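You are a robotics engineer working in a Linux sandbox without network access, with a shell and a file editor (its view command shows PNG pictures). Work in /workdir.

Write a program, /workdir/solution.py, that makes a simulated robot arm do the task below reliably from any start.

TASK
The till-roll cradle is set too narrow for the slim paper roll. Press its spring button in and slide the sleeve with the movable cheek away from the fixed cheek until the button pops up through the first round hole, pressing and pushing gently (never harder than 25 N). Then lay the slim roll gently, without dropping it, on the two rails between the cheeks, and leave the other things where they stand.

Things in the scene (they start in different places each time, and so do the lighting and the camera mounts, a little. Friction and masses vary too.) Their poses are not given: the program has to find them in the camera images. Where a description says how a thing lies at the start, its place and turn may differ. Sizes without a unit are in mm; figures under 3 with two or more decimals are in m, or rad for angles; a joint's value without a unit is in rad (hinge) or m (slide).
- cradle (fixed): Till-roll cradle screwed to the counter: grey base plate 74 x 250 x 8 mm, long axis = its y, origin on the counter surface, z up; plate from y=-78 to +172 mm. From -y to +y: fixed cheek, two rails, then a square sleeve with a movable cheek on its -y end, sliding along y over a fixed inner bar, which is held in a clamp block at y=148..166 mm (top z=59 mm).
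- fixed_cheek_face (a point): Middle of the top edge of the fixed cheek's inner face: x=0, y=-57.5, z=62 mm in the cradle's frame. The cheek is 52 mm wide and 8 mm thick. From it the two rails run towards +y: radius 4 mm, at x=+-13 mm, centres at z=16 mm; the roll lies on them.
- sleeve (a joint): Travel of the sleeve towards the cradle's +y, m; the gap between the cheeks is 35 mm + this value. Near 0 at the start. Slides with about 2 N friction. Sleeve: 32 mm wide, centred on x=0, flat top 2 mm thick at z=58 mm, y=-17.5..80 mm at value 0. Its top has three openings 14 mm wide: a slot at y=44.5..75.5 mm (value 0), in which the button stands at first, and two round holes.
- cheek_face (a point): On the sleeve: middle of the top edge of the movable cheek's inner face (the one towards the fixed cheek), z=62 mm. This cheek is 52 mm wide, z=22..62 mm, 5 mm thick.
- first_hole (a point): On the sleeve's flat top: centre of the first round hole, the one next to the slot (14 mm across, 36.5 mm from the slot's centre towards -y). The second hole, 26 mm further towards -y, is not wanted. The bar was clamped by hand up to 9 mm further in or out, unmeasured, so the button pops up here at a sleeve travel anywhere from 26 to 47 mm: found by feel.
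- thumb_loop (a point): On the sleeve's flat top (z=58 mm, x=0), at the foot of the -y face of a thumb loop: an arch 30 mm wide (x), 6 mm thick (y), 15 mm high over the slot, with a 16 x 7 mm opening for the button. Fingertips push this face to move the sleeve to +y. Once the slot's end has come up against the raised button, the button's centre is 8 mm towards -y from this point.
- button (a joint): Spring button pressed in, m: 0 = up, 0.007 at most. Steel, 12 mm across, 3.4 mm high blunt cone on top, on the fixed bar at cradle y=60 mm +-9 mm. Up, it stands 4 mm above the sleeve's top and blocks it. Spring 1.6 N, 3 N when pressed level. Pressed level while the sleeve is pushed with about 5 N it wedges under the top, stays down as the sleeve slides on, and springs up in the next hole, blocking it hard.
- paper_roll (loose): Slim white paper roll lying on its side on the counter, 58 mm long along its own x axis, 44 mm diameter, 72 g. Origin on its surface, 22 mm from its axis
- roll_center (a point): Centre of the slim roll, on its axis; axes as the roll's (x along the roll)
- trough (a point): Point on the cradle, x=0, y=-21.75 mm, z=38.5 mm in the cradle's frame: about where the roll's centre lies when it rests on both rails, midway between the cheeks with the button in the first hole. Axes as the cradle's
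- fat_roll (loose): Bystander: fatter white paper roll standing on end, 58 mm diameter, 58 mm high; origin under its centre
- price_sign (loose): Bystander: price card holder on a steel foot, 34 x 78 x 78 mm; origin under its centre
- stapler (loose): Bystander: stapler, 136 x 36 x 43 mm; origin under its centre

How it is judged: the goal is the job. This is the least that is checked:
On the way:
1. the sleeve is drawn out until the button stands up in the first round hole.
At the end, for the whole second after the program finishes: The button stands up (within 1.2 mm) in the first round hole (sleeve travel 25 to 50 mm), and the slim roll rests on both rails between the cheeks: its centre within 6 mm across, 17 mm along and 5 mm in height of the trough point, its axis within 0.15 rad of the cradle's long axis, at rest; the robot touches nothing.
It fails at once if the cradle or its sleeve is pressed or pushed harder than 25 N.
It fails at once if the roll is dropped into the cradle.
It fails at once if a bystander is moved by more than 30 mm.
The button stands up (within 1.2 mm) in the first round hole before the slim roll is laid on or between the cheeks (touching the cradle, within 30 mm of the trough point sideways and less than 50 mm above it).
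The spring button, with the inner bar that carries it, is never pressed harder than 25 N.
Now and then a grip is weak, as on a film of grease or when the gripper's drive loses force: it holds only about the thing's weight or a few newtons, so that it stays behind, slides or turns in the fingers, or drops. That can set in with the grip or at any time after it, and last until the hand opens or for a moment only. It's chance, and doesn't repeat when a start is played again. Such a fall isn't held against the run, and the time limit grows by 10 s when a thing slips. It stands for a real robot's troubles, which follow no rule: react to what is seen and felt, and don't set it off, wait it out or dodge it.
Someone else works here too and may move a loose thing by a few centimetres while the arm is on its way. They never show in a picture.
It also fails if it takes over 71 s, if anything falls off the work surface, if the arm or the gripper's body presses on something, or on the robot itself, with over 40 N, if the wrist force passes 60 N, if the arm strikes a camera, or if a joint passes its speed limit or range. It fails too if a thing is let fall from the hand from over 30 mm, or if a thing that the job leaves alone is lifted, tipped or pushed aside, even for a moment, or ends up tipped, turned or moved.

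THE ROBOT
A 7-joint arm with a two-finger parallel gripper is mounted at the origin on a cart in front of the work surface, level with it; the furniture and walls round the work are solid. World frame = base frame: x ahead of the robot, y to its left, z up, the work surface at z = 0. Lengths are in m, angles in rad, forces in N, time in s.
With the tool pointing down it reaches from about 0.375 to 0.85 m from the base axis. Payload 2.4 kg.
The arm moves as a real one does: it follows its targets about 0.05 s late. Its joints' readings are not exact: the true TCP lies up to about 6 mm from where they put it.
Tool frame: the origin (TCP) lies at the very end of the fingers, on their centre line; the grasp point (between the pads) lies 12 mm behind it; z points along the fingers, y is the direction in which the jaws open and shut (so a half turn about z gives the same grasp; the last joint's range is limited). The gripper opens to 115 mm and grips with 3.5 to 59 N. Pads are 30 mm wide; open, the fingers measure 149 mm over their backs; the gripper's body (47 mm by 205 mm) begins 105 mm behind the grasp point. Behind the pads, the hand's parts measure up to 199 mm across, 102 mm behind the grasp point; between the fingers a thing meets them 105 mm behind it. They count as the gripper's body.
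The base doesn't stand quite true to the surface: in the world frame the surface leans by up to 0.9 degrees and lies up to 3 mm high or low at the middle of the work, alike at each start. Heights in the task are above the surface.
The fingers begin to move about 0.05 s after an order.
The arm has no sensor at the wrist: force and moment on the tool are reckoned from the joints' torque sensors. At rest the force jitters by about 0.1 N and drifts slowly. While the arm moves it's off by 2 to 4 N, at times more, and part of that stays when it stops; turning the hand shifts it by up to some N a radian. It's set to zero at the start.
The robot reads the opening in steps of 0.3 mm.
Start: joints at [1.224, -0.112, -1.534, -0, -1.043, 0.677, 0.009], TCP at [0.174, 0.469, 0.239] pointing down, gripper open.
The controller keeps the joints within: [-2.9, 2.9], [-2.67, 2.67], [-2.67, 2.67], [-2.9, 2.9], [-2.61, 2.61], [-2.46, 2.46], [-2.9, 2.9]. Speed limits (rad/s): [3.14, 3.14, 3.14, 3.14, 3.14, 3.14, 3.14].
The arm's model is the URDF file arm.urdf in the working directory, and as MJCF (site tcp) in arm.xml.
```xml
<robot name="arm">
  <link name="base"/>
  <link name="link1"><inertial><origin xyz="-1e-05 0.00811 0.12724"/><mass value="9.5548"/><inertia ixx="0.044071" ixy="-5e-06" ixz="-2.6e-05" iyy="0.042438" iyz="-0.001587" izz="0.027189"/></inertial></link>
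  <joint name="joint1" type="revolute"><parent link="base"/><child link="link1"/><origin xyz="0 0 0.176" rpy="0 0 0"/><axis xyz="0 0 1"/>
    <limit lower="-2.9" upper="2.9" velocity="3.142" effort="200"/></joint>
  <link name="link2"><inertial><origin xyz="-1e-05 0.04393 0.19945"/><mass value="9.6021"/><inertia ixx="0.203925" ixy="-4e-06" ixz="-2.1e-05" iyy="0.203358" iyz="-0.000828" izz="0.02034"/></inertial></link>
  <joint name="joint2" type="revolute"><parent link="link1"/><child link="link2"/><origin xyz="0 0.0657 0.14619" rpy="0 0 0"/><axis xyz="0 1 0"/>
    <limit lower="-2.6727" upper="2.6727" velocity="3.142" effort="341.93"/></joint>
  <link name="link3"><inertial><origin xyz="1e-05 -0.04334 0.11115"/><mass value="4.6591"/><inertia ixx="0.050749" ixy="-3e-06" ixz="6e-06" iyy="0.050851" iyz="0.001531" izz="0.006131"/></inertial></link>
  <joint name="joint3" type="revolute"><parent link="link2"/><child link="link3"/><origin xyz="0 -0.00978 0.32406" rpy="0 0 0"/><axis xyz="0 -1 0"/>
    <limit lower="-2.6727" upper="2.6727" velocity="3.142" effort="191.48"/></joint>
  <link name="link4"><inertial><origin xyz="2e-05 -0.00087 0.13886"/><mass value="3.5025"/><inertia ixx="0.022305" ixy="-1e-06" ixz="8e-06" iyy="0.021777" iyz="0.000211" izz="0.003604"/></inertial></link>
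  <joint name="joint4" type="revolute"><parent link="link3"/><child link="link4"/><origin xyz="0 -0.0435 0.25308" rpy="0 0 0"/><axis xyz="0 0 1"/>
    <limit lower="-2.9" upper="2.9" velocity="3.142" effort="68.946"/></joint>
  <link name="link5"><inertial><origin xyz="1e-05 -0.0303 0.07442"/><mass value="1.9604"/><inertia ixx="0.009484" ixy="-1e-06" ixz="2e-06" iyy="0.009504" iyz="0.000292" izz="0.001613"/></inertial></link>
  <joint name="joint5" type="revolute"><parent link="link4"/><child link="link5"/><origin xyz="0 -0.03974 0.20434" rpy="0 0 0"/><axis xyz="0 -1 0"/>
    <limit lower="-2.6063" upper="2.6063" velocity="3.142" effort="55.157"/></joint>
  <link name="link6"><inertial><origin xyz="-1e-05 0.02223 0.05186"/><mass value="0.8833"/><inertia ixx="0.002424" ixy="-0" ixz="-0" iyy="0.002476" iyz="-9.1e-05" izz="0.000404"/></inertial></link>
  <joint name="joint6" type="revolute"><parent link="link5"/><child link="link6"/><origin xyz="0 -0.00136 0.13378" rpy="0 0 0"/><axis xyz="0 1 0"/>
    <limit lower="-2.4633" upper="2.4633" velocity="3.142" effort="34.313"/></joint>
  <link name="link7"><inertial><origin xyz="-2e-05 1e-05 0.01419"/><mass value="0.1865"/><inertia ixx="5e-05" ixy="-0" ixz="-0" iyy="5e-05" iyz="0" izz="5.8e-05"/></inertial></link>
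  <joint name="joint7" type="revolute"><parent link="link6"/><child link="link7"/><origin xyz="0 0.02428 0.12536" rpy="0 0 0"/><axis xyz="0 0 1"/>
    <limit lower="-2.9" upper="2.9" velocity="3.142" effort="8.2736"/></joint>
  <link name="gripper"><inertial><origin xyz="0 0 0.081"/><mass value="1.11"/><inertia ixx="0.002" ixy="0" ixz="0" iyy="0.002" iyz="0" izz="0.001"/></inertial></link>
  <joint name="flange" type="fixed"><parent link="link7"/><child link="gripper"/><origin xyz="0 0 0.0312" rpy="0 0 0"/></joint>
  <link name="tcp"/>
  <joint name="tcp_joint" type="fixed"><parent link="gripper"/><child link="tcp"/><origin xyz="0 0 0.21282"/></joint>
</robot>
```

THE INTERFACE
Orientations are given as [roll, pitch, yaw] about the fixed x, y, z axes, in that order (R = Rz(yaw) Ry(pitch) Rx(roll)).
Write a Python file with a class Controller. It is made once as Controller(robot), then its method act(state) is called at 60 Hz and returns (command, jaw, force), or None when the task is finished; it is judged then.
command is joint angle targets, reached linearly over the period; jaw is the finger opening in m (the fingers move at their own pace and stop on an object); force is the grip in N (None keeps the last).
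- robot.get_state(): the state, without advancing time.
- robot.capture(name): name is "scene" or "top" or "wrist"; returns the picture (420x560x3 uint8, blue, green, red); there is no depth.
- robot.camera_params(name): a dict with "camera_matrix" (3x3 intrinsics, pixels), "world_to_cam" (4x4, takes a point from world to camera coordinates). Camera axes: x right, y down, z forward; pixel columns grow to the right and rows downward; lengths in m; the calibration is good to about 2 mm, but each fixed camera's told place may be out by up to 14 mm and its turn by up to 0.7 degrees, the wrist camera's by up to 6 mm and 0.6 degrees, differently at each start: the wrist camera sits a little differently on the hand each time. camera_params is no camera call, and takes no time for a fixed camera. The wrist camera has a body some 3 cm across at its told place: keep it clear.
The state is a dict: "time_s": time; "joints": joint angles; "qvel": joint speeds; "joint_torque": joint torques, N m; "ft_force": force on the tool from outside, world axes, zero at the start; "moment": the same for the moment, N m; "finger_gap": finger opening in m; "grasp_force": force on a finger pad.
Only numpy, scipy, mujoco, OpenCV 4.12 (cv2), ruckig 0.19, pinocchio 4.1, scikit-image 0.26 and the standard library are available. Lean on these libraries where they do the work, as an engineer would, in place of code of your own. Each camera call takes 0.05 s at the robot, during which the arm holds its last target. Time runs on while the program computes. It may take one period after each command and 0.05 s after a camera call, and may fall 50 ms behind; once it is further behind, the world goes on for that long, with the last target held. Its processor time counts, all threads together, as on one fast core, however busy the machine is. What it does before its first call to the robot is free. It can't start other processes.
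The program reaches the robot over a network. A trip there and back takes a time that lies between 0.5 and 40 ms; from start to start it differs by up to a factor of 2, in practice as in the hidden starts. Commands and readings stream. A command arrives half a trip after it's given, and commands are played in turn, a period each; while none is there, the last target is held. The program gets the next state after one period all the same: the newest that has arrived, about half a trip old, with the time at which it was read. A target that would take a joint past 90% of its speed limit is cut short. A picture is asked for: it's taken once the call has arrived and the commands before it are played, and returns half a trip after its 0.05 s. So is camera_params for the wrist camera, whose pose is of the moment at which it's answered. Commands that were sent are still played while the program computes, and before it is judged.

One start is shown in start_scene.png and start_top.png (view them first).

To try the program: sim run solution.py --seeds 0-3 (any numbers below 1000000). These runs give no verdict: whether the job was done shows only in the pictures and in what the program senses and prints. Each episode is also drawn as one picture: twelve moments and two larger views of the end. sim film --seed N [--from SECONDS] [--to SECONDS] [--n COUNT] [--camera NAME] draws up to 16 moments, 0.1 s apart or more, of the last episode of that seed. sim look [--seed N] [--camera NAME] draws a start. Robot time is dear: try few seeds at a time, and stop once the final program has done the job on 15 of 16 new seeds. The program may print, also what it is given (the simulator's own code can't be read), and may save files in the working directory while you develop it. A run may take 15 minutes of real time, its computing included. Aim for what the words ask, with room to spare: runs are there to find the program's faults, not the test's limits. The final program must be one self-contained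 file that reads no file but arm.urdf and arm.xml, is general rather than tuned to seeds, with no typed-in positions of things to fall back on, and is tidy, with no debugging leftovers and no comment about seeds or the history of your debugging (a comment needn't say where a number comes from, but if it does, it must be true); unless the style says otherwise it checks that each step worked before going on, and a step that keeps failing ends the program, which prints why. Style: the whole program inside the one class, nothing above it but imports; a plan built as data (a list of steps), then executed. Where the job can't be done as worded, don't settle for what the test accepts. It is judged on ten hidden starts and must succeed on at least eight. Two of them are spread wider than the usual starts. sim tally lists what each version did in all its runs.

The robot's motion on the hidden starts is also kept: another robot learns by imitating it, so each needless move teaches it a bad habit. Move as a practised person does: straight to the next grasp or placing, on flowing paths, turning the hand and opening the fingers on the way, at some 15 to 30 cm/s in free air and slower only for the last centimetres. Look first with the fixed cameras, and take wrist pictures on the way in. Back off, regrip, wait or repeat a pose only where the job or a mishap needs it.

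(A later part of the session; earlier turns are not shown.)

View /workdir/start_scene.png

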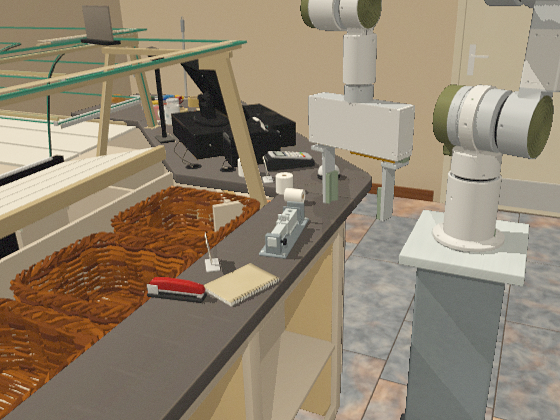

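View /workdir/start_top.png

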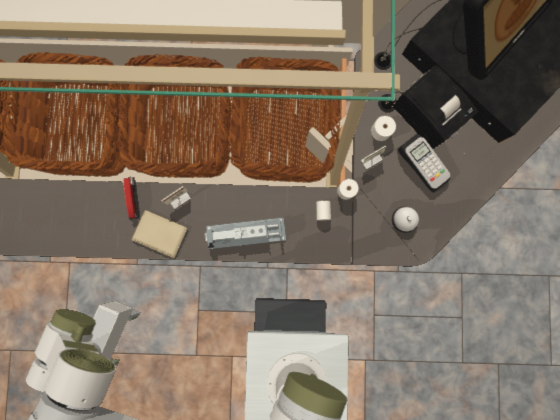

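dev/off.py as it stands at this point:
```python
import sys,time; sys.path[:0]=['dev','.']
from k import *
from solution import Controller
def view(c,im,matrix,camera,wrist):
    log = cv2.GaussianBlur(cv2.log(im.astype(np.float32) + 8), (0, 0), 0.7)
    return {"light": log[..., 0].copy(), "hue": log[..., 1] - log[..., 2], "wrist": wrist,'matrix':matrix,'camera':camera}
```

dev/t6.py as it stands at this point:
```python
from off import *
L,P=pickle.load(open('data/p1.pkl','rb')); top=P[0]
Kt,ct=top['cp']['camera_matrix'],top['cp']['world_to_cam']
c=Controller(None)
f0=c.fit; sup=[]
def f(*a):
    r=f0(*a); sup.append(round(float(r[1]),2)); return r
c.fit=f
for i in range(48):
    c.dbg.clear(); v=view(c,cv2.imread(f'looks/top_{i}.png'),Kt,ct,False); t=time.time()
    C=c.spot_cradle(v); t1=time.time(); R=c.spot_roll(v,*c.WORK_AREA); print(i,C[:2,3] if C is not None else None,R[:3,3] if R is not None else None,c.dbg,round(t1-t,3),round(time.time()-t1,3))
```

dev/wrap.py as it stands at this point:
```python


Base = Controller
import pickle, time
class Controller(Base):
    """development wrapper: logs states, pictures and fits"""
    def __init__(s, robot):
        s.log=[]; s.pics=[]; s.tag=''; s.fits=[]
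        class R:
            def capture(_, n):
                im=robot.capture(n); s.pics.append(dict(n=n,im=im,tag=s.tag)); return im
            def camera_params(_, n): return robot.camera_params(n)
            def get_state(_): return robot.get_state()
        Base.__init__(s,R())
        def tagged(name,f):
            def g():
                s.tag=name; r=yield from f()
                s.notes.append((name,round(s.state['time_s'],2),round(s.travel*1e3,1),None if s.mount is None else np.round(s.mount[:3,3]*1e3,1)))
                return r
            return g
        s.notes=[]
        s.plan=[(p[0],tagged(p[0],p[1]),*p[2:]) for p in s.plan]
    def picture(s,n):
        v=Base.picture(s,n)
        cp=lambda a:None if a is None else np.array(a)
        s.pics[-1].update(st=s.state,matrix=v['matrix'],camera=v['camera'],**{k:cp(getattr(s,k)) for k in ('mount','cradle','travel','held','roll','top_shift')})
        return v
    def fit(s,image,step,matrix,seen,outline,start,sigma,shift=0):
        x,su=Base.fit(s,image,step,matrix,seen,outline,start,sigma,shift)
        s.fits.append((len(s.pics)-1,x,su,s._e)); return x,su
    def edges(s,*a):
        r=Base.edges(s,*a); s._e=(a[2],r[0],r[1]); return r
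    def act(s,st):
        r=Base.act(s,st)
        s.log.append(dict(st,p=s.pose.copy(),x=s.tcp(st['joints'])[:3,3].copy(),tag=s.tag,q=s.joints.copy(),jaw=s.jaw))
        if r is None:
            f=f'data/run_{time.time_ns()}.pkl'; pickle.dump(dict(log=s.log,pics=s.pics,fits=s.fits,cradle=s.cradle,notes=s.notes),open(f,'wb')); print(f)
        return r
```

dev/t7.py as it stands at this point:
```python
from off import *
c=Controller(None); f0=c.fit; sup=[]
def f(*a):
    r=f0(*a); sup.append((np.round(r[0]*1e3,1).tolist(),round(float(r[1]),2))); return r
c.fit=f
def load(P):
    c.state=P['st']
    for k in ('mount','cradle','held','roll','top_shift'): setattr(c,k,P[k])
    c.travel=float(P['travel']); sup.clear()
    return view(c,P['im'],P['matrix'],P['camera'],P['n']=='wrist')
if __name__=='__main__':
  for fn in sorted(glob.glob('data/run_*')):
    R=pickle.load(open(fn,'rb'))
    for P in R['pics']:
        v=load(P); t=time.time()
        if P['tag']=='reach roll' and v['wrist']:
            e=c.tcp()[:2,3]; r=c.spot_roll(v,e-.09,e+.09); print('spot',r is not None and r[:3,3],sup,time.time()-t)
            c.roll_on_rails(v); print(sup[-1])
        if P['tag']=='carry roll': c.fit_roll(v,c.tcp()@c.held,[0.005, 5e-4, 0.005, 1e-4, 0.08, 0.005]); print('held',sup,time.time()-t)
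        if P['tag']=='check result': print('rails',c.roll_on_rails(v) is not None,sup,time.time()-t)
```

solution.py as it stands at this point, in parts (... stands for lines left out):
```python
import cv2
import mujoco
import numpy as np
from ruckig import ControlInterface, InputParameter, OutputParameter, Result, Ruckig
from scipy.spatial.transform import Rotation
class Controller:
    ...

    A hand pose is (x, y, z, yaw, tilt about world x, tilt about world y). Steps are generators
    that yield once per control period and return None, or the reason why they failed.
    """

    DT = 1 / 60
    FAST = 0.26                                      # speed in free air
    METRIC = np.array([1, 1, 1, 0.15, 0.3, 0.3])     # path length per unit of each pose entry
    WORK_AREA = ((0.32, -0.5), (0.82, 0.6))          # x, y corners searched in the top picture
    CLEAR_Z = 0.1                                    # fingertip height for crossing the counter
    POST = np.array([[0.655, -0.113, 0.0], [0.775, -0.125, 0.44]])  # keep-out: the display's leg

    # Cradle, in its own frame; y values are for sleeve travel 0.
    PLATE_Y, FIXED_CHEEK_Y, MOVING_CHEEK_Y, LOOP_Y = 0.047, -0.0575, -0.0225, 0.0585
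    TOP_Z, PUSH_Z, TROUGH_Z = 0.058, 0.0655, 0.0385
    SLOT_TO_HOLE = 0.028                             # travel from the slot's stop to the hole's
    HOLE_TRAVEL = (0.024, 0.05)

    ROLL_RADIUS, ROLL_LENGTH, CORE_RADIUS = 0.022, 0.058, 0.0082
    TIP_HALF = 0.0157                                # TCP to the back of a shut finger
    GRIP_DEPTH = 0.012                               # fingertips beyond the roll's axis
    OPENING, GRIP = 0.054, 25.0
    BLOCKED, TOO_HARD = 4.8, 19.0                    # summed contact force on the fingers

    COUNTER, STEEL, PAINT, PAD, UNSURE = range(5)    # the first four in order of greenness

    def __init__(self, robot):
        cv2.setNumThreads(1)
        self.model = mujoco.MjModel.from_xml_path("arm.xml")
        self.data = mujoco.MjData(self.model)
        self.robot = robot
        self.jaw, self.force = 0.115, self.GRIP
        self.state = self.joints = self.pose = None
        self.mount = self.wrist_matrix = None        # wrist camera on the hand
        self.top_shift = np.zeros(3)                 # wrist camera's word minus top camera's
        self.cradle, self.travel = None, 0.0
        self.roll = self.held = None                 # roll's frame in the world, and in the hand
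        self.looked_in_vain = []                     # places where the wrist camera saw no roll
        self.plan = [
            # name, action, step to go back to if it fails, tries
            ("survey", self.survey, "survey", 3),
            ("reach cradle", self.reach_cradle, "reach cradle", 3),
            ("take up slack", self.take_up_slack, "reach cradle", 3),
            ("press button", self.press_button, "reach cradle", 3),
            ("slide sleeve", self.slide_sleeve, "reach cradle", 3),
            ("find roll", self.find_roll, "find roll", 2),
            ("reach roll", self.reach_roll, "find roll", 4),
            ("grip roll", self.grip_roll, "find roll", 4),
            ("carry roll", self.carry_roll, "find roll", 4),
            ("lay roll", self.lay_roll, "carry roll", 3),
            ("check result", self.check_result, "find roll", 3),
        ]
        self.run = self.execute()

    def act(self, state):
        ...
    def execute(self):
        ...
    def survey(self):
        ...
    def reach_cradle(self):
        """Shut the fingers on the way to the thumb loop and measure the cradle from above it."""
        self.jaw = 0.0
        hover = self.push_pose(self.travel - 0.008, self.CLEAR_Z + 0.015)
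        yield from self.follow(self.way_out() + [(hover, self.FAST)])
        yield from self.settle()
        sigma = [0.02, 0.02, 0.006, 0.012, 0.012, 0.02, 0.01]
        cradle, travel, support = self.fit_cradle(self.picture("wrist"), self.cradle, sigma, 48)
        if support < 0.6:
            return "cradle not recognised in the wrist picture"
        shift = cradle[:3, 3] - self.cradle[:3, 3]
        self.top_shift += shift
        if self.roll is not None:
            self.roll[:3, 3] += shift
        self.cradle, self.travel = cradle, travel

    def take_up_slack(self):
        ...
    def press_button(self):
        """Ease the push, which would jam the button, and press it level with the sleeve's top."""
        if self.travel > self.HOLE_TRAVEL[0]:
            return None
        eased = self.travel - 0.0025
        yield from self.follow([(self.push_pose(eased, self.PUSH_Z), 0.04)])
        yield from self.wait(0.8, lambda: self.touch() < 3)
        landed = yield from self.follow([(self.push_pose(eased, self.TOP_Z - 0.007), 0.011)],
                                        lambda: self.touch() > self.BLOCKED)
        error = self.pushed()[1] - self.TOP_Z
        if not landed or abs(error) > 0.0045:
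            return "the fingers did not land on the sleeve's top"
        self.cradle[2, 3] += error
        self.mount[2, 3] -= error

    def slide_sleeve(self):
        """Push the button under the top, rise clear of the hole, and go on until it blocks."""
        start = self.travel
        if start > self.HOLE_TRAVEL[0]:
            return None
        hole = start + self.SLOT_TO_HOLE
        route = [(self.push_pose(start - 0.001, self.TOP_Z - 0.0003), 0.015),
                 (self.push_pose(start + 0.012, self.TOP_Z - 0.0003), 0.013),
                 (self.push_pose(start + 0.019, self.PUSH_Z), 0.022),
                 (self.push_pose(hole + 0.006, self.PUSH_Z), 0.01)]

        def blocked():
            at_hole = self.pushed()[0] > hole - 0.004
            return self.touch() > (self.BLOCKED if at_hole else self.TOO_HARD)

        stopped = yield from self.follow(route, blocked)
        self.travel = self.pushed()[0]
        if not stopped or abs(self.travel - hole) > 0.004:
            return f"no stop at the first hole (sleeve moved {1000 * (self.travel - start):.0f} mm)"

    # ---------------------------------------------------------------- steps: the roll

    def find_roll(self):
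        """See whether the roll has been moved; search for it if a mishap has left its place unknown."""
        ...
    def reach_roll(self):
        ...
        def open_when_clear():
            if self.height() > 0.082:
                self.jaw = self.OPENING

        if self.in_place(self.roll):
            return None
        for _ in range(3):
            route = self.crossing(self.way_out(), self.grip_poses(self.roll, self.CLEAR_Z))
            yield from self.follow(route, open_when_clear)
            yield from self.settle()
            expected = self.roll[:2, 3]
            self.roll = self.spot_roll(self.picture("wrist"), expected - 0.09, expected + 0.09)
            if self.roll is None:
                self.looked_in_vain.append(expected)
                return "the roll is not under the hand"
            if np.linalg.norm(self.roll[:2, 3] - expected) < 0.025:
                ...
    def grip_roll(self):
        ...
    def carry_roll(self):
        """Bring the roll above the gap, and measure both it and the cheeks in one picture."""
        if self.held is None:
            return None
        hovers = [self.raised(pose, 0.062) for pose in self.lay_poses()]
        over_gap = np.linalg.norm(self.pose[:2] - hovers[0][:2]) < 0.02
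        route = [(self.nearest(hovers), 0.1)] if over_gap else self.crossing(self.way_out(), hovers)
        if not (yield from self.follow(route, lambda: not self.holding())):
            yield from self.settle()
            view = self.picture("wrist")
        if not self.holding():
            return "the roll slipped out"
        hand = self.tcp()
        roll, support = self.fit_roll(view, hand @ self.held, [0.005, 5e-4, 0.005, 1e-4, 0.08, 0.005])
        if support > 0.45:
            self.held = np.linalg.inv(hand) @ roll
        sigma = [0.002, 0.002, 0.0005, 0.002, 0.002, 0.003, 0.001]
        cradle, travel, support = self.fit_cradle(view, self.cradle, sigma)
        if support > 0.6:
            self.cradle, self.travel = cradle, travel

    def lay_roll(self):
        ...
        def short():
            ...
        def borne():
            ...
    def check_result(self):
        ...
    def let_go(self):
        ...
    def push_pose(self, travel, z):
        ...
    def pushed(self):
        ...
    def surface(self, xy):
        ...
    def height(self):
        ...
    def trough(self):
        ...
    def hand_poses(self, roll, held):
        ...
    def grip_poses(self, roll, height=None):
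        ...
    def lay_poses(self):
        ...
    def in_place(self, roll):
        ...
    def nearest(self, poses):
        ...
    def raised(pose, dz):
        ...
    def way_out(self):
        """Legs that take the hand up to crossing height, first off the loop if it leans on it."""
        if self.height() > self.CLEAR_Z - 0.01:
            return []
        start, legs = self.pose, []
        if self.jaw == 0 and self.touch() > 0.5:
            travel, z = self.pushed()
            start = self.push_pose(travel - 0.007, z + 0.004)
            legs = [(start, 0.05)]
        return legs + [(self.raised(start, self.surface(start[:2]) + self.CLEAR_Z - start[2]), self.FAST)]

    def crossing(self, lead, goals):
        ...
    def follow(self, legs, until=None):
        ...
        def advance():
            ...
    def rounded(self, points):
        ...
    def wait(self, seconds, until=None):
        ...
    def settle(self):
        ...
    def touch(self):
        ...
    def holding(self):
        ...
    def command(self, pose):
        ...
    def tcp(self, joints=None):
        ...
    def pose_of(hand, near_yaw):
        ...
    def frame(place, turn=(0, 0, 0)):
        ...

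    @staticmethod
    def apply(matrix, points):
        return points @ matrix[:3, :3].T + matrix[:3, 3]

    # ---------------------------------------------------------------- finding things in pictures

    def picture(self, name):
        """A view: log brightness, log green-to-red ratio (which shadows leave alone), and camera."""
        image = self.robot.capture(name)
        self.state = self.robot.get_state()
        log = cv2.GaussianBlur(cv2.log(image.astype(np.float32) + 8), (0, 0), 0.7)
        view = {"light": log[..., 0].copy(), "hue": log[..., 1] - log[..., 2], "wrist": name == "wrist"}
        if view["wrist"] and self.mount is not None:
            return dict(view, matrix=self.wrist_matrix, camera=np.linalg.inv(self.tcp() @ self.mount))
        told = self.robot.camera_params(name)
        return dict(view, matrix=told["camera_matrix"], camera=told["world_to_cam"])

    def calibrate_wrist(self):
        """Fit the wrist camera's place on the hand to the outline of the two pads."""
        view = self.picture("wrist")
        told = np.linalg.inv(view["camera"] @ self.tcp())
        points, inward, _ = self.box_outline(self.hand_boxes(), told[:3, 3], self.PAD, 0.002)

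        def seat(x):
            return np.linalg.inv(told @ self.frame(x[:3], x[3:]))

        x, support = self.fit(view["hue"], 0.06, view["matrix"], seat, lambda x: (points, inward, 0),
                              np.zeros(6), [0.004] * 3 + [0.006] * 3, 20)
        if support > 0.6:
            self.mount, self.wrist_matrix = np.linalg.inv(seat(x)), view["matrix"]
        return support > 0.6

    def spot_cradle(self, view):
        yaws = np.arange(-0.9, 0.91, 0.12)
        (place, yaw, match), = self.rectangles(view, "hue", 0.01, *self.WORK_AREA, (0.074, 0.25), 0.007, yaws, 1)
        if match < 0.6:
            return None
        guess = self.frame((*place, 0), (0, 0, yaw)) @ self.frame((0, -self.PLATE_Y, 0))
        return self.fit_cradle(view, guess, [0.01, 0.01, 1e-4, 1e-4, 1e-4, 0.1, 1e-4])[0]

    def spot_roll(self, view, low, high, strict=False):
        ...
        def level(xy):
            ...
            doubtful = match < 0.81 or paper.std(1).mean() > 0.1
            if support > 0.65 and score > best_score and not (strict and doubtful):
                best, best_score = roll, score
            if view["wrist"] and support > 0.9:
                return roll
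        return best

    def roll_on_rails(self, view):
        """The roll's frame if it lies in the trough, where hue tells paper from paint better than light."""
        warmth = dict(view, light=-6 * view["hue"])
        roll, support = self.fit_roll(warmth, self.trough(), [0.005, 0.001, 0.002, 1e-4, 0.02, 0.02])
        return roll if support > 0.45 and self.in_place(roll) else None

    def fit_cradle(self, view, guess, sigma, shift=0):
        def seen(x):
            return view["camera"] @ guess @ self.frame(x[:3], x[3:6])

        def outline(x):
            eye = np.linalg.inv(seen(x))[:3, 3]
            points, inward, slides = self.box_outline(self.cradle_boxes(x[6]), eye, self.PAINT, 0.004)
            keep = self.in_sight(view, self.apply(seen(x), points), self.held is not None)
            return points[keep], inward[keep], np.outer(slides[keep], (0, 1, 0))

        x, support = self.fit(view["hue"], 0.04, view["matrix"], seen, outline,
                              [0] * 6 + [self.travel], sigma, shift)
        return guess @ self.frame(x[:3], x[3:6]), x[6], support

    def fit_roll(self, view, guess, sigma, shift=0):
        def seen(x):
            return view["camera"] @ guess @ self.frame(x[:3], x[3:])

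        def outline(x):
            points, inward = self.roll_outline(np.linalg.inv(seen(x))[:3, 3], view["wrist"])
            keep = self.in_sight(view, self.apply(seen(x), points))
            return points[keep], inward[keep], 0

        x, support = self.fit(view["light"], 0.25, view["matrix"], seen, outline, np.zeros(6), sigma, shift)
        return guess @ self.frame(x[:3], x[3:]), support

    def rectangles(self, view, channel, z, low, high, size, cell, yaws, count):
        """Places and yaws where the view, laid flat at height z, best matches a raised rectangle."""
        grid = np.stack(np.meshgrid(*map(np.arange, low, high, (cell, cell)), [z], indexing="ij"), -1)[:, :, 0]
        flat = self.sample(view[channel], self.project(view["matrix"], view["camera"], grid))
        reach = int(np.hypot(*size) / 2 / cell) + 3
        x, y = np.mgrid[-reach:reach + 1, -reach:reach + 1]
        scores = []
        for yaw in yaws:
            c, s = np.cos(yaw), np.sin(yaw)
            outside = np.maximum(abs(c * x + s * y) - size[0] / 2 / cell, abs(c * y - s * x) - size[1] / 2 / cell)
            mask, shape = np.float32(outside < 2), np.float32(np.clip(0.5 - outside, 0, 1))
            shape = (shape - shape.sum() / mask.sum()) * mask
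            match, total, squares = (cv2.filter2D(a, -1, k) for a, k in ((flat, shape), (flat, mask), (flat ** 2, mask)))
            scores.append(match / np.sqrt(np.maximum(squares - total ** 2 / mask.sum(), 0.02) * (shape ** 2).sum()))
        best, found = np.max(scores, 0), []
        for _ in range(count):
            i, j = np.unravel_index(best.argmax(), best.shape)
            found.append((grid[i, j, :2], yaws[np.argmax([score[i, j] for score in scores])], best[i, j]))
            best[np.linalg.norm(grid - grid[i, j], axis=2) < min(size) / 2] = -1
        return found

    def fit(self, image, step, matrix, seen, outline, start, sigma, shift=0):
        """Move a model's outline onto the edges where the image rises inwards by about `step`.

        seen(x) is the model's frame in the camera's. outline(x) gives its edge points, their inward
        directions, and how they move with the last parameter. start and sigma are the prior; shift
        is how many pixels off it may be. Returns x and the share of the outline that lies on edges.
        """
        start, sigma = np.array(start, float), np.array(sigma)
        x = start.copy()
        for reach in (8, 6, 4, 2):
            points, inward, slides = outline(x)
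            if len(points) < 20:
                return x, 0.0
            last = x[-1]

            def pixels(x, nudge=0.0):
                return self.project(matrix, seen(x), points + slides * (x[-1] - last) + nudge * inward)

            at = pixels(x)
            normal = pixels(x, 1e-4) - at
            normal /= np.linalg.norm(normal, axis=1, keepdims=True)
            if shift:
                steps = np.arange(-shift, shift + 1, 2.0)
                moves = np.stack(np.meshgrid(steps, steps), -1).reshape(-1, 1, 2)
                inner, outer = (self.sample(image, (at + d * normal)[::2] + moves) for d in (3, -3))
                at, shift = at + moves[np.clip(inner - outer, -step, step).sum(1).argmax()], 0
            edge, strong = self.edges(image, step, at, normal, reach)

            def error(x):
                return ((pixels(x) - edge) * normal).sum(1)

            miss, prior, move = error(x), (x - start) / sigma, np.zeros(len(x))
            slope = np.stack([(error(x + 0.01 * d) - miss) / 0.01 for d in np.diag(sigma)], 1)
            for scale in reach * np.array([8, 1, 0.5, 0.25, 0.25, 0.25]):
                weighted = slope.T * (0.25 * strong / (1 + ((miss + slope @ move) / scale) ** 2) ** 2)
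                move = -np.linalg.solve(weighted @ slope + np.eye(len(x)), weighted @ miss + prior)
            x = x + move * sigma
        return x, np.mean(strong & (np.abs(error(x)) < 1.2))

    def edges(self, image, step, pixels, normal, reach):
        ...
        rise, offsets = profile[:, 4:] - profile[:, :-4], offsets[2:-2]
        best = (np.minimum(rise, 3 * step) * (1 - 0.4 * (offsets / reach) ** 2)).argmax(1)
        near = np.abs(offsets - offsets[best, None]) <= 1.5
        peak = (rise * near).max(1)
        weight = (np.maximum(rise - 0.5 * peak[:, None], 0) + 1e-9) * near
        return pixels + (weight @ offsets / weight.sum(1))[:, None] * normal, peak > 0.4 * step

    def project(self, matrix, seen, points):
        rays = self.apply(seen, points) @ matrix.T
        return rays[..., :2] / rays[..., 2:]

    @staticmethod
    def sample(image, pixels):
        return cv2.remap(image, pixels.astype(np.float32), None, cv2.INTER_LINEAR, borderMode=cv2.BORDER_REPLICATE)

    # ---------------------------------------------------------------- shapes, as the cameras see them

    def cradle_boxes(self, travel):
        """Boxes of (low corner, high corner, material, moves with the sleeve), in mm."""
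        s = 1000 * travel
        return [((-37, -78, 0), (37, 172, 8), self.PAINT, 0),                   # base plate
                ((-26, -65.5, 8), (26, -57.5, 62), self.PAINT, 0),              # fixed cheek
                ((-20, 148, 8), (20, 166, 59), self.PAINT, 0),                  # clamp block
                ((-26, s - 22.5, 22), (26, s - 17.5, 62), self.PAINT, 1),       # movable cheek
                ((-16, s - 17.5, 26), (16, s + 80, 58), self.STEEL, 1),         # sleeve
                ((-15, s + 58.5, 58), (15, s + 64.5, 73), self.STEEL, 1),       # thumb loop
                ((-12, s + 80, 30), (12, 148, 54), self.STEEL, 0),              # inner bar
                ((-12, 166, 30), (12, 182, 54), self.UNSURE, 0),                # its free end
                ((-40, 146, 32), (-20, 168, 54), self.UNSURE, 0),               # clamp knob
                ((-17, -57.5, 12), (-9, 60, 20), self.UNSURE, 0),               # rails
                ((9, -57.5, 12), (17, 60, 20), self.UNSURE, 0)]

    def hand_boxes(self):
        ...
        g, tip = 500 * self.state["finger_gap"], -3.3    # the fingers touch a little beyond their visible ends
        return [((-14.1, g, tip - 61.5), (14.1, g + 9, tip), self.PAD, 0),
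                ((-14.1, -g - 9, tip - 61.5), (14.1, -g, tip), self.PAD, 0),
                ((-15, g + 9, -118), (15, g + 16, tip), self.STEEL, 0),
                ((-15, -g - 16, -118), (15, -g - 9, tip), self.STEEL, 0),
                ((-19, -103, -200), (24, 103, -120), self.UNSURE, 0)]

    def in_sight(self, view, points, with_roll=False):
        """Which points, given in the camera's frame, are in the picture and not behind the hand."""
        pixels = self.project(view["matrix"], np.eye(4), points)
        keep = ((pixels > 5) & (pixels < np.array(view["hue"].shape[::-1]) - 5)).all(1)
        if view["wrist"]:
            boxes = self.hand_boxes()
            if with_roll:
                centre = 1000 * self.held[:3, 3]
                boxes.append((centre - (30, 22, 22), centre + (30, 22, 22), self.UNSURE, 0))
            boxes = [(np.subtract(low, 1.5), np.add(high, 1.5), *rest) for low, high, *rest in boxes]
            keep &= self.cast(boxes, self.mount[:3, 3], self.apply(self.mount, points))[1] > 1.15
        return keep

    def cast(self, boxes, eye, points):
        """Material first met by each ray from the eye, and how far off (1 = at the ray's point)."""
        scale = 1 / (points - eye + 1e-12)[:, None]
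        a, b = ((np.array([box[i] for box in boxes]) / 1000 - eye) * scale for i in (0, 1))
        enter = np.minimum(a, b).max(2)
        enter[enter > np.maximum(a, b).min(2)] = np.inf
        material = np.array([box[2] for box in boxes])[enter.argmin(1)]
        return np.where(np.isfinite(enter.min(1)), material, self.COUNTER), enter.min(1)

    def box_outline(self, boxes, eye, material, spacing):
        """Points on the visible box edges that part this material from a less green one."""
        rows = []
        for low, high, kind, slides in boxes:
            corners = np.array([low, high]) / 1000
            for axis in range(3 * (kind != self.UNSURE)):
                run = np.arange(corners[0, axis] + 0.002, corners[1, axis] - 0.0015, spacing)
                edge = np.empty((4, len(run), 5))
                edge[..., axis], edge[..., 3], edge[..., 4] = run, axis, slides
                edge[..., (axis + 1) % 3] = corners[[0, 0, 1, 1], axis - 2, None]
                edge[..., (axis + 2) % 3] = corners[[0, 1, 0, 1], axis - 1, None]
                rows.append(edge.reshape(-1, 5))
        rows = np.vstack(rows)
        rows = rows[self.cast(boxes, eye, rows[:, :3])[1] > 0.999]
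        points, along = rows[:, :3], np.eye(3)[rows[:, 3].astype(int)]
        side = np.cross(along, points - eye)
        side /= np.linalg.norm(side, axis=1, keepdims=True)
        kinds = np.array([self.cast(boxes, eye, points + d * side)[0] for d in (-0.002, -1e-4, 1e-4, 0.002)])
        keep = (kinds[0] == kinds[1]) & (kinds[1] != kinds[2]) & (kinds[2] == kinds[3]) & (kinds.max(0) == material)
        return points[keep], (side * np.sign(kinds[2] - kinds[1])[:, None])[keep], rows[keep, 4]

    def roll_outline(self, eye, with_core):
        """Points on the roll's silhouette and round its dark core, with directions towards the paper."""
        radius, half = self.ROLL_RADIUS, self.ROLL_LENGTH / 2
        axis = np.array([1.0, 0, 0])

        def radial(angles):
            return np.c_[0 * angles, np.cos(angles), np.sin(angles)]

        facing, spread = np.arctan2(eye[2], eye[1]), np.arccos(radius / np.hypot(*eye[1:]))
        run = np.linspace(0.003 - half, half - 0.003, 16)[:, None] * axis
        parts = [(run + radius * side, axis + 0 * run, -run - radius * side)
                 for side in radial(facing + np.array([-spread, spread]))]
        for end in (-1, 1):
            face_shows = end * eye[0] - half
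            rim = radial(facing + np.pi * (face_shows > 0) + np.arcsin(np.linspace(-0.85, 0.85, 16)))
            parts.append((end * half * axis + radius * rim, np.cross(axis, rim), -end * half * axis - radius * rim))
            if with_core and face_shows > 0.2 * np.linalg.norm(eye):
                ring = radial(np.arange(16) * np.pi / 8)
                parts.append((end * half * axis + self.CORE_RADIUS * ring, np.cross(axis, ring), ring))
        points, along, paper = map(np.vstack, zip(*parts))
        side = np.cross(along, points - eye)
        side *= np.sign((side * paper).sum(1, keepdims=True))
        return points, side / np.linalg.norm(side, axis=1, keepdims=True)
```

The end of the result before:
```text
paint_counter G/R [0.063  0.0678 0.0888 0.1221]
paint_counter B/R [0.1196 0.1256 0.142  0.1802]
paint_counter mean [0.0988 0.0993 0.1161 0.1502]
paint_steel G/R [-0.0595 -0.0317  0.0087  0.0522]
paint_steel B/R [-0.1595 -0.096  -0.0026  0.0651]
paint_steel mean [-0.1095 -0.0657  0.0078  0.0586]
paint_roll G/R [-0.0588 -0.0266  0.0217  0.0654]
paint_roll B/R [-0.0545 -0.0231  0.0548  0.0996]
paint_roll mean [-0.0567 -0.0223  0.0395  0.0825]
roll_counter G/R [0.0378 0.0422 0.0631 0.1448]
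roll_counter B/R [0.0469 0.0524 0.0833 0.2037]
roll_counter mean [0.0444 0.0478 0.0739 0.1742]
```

```bash
cd /workdir; python3 - <<'E'
s=open('solution.py').read()
def cut(a,b,new):
    global s
    i=s.index(a); j=s.index(b,i); s=s[:i]+new+s[j:]
def rep(a,b):
    global s
    assert s.count(a)==1,(a,s.count(a)); s=s.replace(a,b)
rep("        if self.jaw == 0 and self.touch() > 0.5:","        if self.state[\"finger_gap\"] < 0.005 and self.touch() > 0.5:")
rep("[1, 1, 1, 0.15, 0.3, 0.3]","[1, 1, 1, 0.13, 0.3, 0.3]")
rep("0.058, 0.0655, 0.0385","0.058, 0.0665, 0.0385")
rep("OPENING, GRIP = 0.054, 25.0","OPENING, GRIP = 0.053, 25.0")
rep("    BLOCKED, TOO_HARD = 4.8, 19.0  ","    BLOCKED, TOO_HARD = 4.8, 20.0  ")
rep("    COUNTER, STEEL, PAINT, PAD, UNSURE = range(5)    # the first four in order of greenness","    GROUND, PLAIN, GREEN, UNSURE = range(4)          # what a camera ray meets")
rep("self.TOP_Z - 0.007), 0.011)]","self.TOP_Z - 0.008), 0.01)]")
s=s.replace("self.TOP_Z - 0.0003","self.TOP_Z + 0.0003")
cut("        def blocked():","        stopped = yield from self.follow(route, blocked)",'''        def blocked():
            travel, height = self.pushed()
            if travel > hole - 0.004:
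                return self.touch() > self.BLOCKED
            pressing = height < self.TOP_Z + 0.003
            return self.touch() > (self.TOO_HARD if pressing else self.TOO_HARD / 2)

''')
rep('''        sigma = [0.02, 0.02, 0.006, 0.012, 0.012, 0.02, 0.01]
        cradle, travel, support =''','''        sigma = [0.02, 0.02, 0.006, 0.012, 0.012, 0.02]
        cradle, support =''')
rep('''            self.roll[:3, 3] += shift
        self.cradle, self.travel = cradle, travel''','''            self.roll[:3, 3] += shift
        self.cradle = cradle''')
rep('''        sigma = [0.002, 0.002, 0.0005, 0.002, 0.002, 0.003, 0.001]
        cradle, travel, support = self.fit_cradle(view, self.cradle, sigma)
        if support > 0.6:
            self.cradle, self.travel = cradle, travel''','''        cradle, support = self.fit_cradle(view, self.cradle, [0.002, 0.002, 0.0005, 0.002, 0.002, 0.003])
        if support > 0.6:
            self.cradle = cradle''')
rep("1e-4, 1e-4, 1e-4, 0.1, 1e-4])[0]","1e-4, 1e-4, 1e-4, 0.1])[0]")
rep("- expected) < 0.025:","- expected) < 0.05:")
cut("    def picture","    def spot_cradle",'''    def picture(self, name):
        """A view: log colour, its brightness, its hue (green over red, which shadows leave alone)."""
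        image = self.robot.capture(name)
        self.state = self.robot.get_state()
        log = cv2.GaussianBlur(cv2.log(image.astype(np.float32) + 8), (0, 0), 0.7)
        view = {"log": log, "light": log[..., 0].copy(), "hue": log[..., 1] - log[..., 2], "wrist": name == "wrist"}
        if view["wrist"] and self.mount is not None:
            return dict(view, matrix=self.wrist_matrix, camera=np.linalg.inv(self.tcp() @ self.mount))
        told = self.robot.camera_params(name)
        return dict(view, matrix=told["camera_matrix"], camera=told["world_to_cam"])

    def calibrate_wrist(self):
        """Fit the wrist camera's place on the hand to the outline of the two green pads."""
        view, hand = self.picture("wrist"), self.tcp()
        outline = self.box_outline(self.hand_boxes(), np.linalg.inv(view["camera"] @ hand)[:3, 3], 0.002)
        camera = np.linalg.inv(view["camera"])

        def moved(x):
            return camera @ self.frame(x[:3], x[3:]) @ view["camera"] @ hand

        seen, support = self.fit(view, view["hue"], 0.06, moved, lambda _: outline, [0.004] * 3 + [0.006] * 3, 20)
        if support > 0.6:
            self.mount, self.wrist_matrix = np.linalg.inv(seen) @ camera, view["matrix"]
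        return support > 0.6

''')
cut("    def roll_on_rails","    def rectangles",'''    def roll_on_rails(self, view):
        """The roll's frame if it lies in the trough, where any change of colour counts as its edge."""
        colour = cv2.transform(view["log"], np.array([[0, 0, 1], [0, 4, -4], [4, 0, -4]]))
        roll, support = self.fit_roll(view, self.trough(), [0.003, 0.001, 0.001, 1e-4, 0.02, 0.02], image=colour)
        return roll if support > 0.65 and self.in_place(roll) else None

    def fit_cradle(self, view, guess, sigma, shift=0):
        def outline(cradle):
            seen = view["camera"] @ cradle
            points, inward = self.box_outline(self.cradle_boxes(), np.linalg.inv(seen)[:3, 3], 0.003)
            keep = self.in_sight(view, self.apply(seen, points), self.held is not None)
            return points[keep], inward[keep]

        return self.fit(view, view["hue"], 0.05, lambda x: guess @ self.frame(x[:3], x[3:]), outline, sigma, shift)

    def fit_roll(self, view, guess, sigma, shift=0, image=None):
        def outline(roll):
            seen = view["camera"] @ roll
            points, inward = self.roll_outline(np.linalg.inv(seen)[:3, 3], view["wrist"])
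            keep = self.in_sight(view, self.apply(seen, points))
            return points[keep], inward[keep]

        image = view["light"] if image is None else image
        return self.fit(view, image, 0.25, lambda x: guess @ self.frame(x[:3], x[3:]), outline, sigma, shift)

''')
cut("    def fit(self","    def project",'''    def fit(self, view, image, step, moved, outline, sigma, shift=0):
        """Move a model's outline onto the edges where the image rises inwards by about `step`.

        moved(x) is the model's frame for the six offsets x, whose spread is sigma; outline(frame)
        gives its edge points and their inward directions; shift is how many pixels off it may start.
        Returns the frame and the share of the outline that lies on edges.
        """
        x, sigma = np.zeros(6), np.array(sigma)

        def pixels(x, points):
            return self.project(view["matrix"], view["camera"] @ moved(x), points)

        for reach in (8, 6, 4, 2):
            points, inward = outline(moved(x))
            if len(points) < 20:
                return moved(x), 0.0
            at = pixels(x, points)
            normal = pixels(x, points + 1e-4 * inward) - at
            normal /= np.linalg.norm(normal, axis=1, keepdims=True)
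            if shift:
                steps = np.arange(-shift, shift + 1, 2.0)
                moves = np.stack(np.meshgrid(steps, steps), -1).reshape(-1, 1, 2)
                inner, outer = (self.sample(image, (at + d * normal)[::2] + moves) for d in (3, -3))
                at, shift = at + moves[np.clip(inner - outer, -step, step).sum(1).argmax()], 0
            edge, strong = self.edges(image, step, at, normal, reach)

            def error(x):
                return ((pixels(x, points) - edge) * normal).sum(1)

            miss, move = error(x), np.zeros(6)
            slope = np.stack([(error(x + 0.01 * d) - miss) / 0.01 for d in np.diag(sigma)], 1)
            for scale in reach * np.array([8, 1, 0.5, 0.25, 0.25, 0.25]):
                weighted = slope.T * (0.25 * strong / (1 + ((miss + slope @ move) / scale) ** 2) ** 2)
                move = -np.linalg.solve(weighted @ slope + np.eye(6), weighted @ miss + x / sigma)
            x = x + move * sigma
        return moved(x), np.mean(strong & (np.abs(error(x)) < 1.2))

    def edges(self, image, step, pixels, normal, reach):
        """Sub-pixel place of the strongest rise along each normal, and whether it is strong enough."""
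        offsets = np.arange(-reach - 1, reach + 1.1, 0.5)
        line = pixels[:, None] + offsets[:, None] * normal[:, None]
        tangent = (normal[:, ::-1] * (1, -1))[:, None]
        profile = np.mean([self.sample(image, line + k * tangent) for k in (-1, 0, 1)], 0)
        rise, offsets = profile[:, 4:] - profile[:, :-4], offsets[2:-2]
        if rise.ndim == 3:
            rise = np.linalg.norm(rise, axis=2)
        best = (np.minimum(rise, 3 * step) * (1 - 0.4 * (offsets / reach) ** 2)).argmax(1)
        near = np.abs(offsets - offsets[best, None]) <= 1.5
        peak = (rise * near).max(1)
        weight = (np.maximum(rise - 0.5 * peak[:, None], 0) + 1e-9) * near
        return pixels + (weight @ offsets / weight.sum(1))[:, None] * normal, peak > 0.4 * step

''')
cut("    def cradle_boxes","    def in_sight",'''    def cradle_boxes(self):
        """Boxes of (low corner, high corner, kind) in mm. Its paint is greener than the counter."""
        s = 1000 * self.travel
        return [((-37, -78, 0), (37, 172, 8), self.GREEN),                      # base plate
                ((-26, -65.5, 8), (26, -57.5, 62), self.GREEN),                 # fixed cheek
                ((-20, 148, 8), (20, 166, 59), self.GREEN),                     # clamp block
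                ((-26, s - 22.5, 22), (26, s - 17.5, 62), self.GREEN),          # movable cheek
                ((-16, s - 17.5, 26), (16, s + 80, 58), self.UNSURE),           # sleeve
                ((-15, s + 58.5, 58), (15, s + 64.5, 73), self.UNSURE),         # thumb loop
                ((-12, s + 80, 30), (12, 182, 54), self.UNSURE),                # inner bar
                ((-40, 146, 32), (-20, 168, 54), self.UNSURE)]                  # clamp knob

    def hand_boxes(self):
        """Pads, finger plates and gripper body in the tool frame, in mm."""
        g, tip = 500 * self.state["finger_gap"], -3.8    # the fingers touch a little beyond their visible ends
        return [((-14.1, g, tip - 61.5), (14.1, g + 9, tip), self.GREEN),
                ((-14.1, -g - 9, tip - 61.5), (14.1, -g, tip), self.GREEN),
                ((-15, g + 9, -118), (15, g + 16, tip), self.PLAIN),
                ((-15, -g - 16, -118), (15, -g - 9, tip), self.PLAIN),
                ((-19, -103, -200), (24, 103, -120), self.UNSURE)]

''')
rep("centre + (30, 22, 22), self.UNSURE, 0))","centre + (30, 22, 22), self.UNSURE))")
rep("*rest) for low, high, *rest in boxes]","kind) for low, high, kind in boxes]")
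cut("    def cast(","    def roll_outline",'''    def cast(self, boxes, eye, points):
        """Kind of box first met by each ray from the eye, and how far off (1 = at the ray's point)."""
        scale = 1 / (points - eye + 1e-12)[:, None]
        a, b = ((np.array([box[i] for box in boxes]) / 1000 - eye) * scale for i in (0, 1))
        enter = np.minimum(a, b).max(2)
        enter[enter > np.maximum(a, b).min(2)] = np.inf
        kind = np.array([box[2] for box in boxes])[enter.argmin(1)]
        return np.where(np.isfinite(enter.min(1)), kind, self.GROUND), enter.min(1)

    def box_outline(self, boxes, eye, spacing):
        """Points on the visible edges between green and not green, with directions towards the green."""
        points, along = [], []
        for corners in (np.array(box[:2]) / 1000 for box in boxes if box[2] == self.GREEN):
            for axis in range(3):
                run = np.arange(corners[0, axis] + 0.002, corners[1, axis] - 0.0015, spacing)
                edges = np.empty((4, len(run), 3))
                edges[..., axis] = run
                edges[..., axis - 1] = corners[[0, 0, 1, 1], axis - 1, None]
                edges[..., axis - 2] = corners[[0, 1, 0, 1], axis - 2, None]
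                points.extend(edges)
                along += [axis] * 4 * len(run)
        points = np.vstack(points)
        visible = self.cast(boxes, eye, points)[1] > 0.999
        points = points[visible]
        side = np.cross(np.eye(3)[along][visible], points - eye)
        side /= np.linalg.norm(side, axis=1, keepdims=True)
        kinds = np.array([self.cast(boxes, eye, points + d * side)[0] for d in (-0.002, -1e-4, 1e-4, 0.002)])
        keep = (kinds[0] == kinds[1]) & (kinds[1] != kinds[2]) & (kinds[2] == kinds[3]) & (kinds.max(0) == self.GREEN)
        return points[keep], (side * np.sign(kinds[2] - kinds[1])[:, None])[keep]

''')
open('solution.py','w').write(s)
w=open('dev/wrap.py').read()
i=w.index("    def fit(s"); j=w.index("    def edges")
w=w[:i]+'''    def fit(s,view,image,step,moved,*a):
        T,su=Base.fit(s,view,image,step,moved,*a); D=np.linalg.inv(moved(np.zeros(6)))@T
        s.fits.append((len(s.pics)-1,np.r_[D[:3,3],cv2.Rodrigues(D[:3,:3])[0][:,0]],su,s._e)); return T,su
'''+w[j:]
w=w.replace("        if r is None:\n","        if r is None:\n")
open('dev/wrap.py','w').write(w)
o=open('dev/off.py').read().replace('{"light"','{"log":log,"light"'); open('dev/off.py','w').write(o)
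E
cat > dev/t7.py <<'E'
from off import *
c=Controller(None); f0=c.fit; sup=[]
def f(view,image,step,moved,*a):
    T,su=f0(view,image,step,moved,*a); D=np.linalg.inv(moved(np.zeros(6)))@T
    sup.append((np.round(np.r_[D[:3,3],cv2.Rodrigues(D[:3,:3])[0][:,0]]*1e3,1).tolist(),round(float(su),2))); return T,su
c.fit=f
def load(P):
    c.state=P['st']
    for k in ('mount','cradle','held','roll','top_shift'): setattr(c,k,P[k])
    c.travel=float(P['travel']); sup.clear()
    return view(c,P['im'],P['matrix'],P['camera'],P['n']=='wrist')
if __name__=='__main__':
  for fn in sorted(glob.glob('data/run_*')):
    R=pickle.load(open(fn,'rb')); print(fn)
    for P in R['pics']:
        v=load(P); t=time.time()
        if P['tag']=='survey' and v['wrist']: c.picture=lambda n:v; c.calibrate_wrist(); print('mount',c.mount[:3,3],sup)
        if P['tag']=='reach cradle': c.fit_cradle(v,c.cradle,[0.02, 0.02, 0.006, 0.012, 0.012, 0.02],48); print('cradle',sup,time.time()-t)
        if P['tag']=='carry roll': c.fit_roll(v,c.tcp()@c.held,[0.005, 5e-4, 0.005, 1e-4, 0.08, 0.005]); c.fit_cradle(v,c.cradle,[0.002, 0.002, 0.0005, 0.002, 0.002, 0.003]); print('held',sup,time.time()-t)
        if P['tag']=='check result': print('rails',c.roll_on_rails(v) is not None,sup,time.time()-t)
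E
python3 dev/t7.py; python3 dev/t6.py 2>&1 | head -3
```

```text
data/run_1799218309612217175.pkl
mount [-0.0809 -0.0175 -0.1946] [([2.2, -1.3, -0.3, -2.5, 0.1, -3.2], 0.9)]
cradle [([-13.4, -2.0, -8.2, 1.1, -1.8, 9.8], 0.94)] 0.038552284240722656
held [([-1.2, 0.1, -1.9, -0.0, 3.7, -0.1], 0.69), ([0.1, 0.2, 0.0, -0.0, 0.0, 0.2], 0.96)] 0.03124713897705078
rails True [([0.5, -1.2, 0.1, -0.0, 0.2, -0.3], 0.73)] 0.008527040481567383
data/run_1799218541379043908.pkl
mount [-0.0783 -0.0191 -0.1935] [([0.4, 0.1, 1.3, -0.8, 0.9, -1.0], 0.9)]
cradle [([-1.1, 15.4, -4.1, 0.3, -0.0, 2.1], 0.93)] 0.03821969032287598
held [([-1.8, 0.1, -2.2, -0.0, 4.6, -0.1], 0.89), ([0.6, 1.2, -0.0, 0.0, 0.0, -0.0], 0.95)] 0.031209945678710938
rails True [([0.7, -1.4, 0.1, 0.0, 1.1, -0.7], 0.95)] 0.007492780685424805
data/run_1799218549717771925.pkl
mount [-0.0748 -0.0197 -0.1953] [([-3.7, 0.8, 2.7, -1.6, -2.2, -1.9], 0.86)]
cradle [([-10.5, 5.2, -5.7, 0.1, -0.6, 1.5], 0.91)] 0.03667616844177246
held [([0.7, 0.1, -3.9, -0.0, 0.2, 0.0], 0.73), ([-0.4, 0.9, 0.0, -0.0, -0.0, 0.1], 0.95)] 0.029095172882080078
rails False [([1.1, -1.2, 0.0, 0.0, -0.9, 0.9], 0.53)] 0.007517099380493164
rails True [([0.9, -0.7, 0.0, 0.0, -0.9, 0.2], 0.7)] 0.007380247116088867
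rails True [([0.7, -0.4, 0.1, 0.0, -0.5, 0.1], 0.75)] 0.007063150405883789
Traceback (most recent call last):
  File "/workdir/dev/t6.py", line 10, in <module>
    c.dbg.clear(); v=view(c,cv2.imread(f'looks/top_{i}.png'),Kt,ct,False); t=time.time()
```

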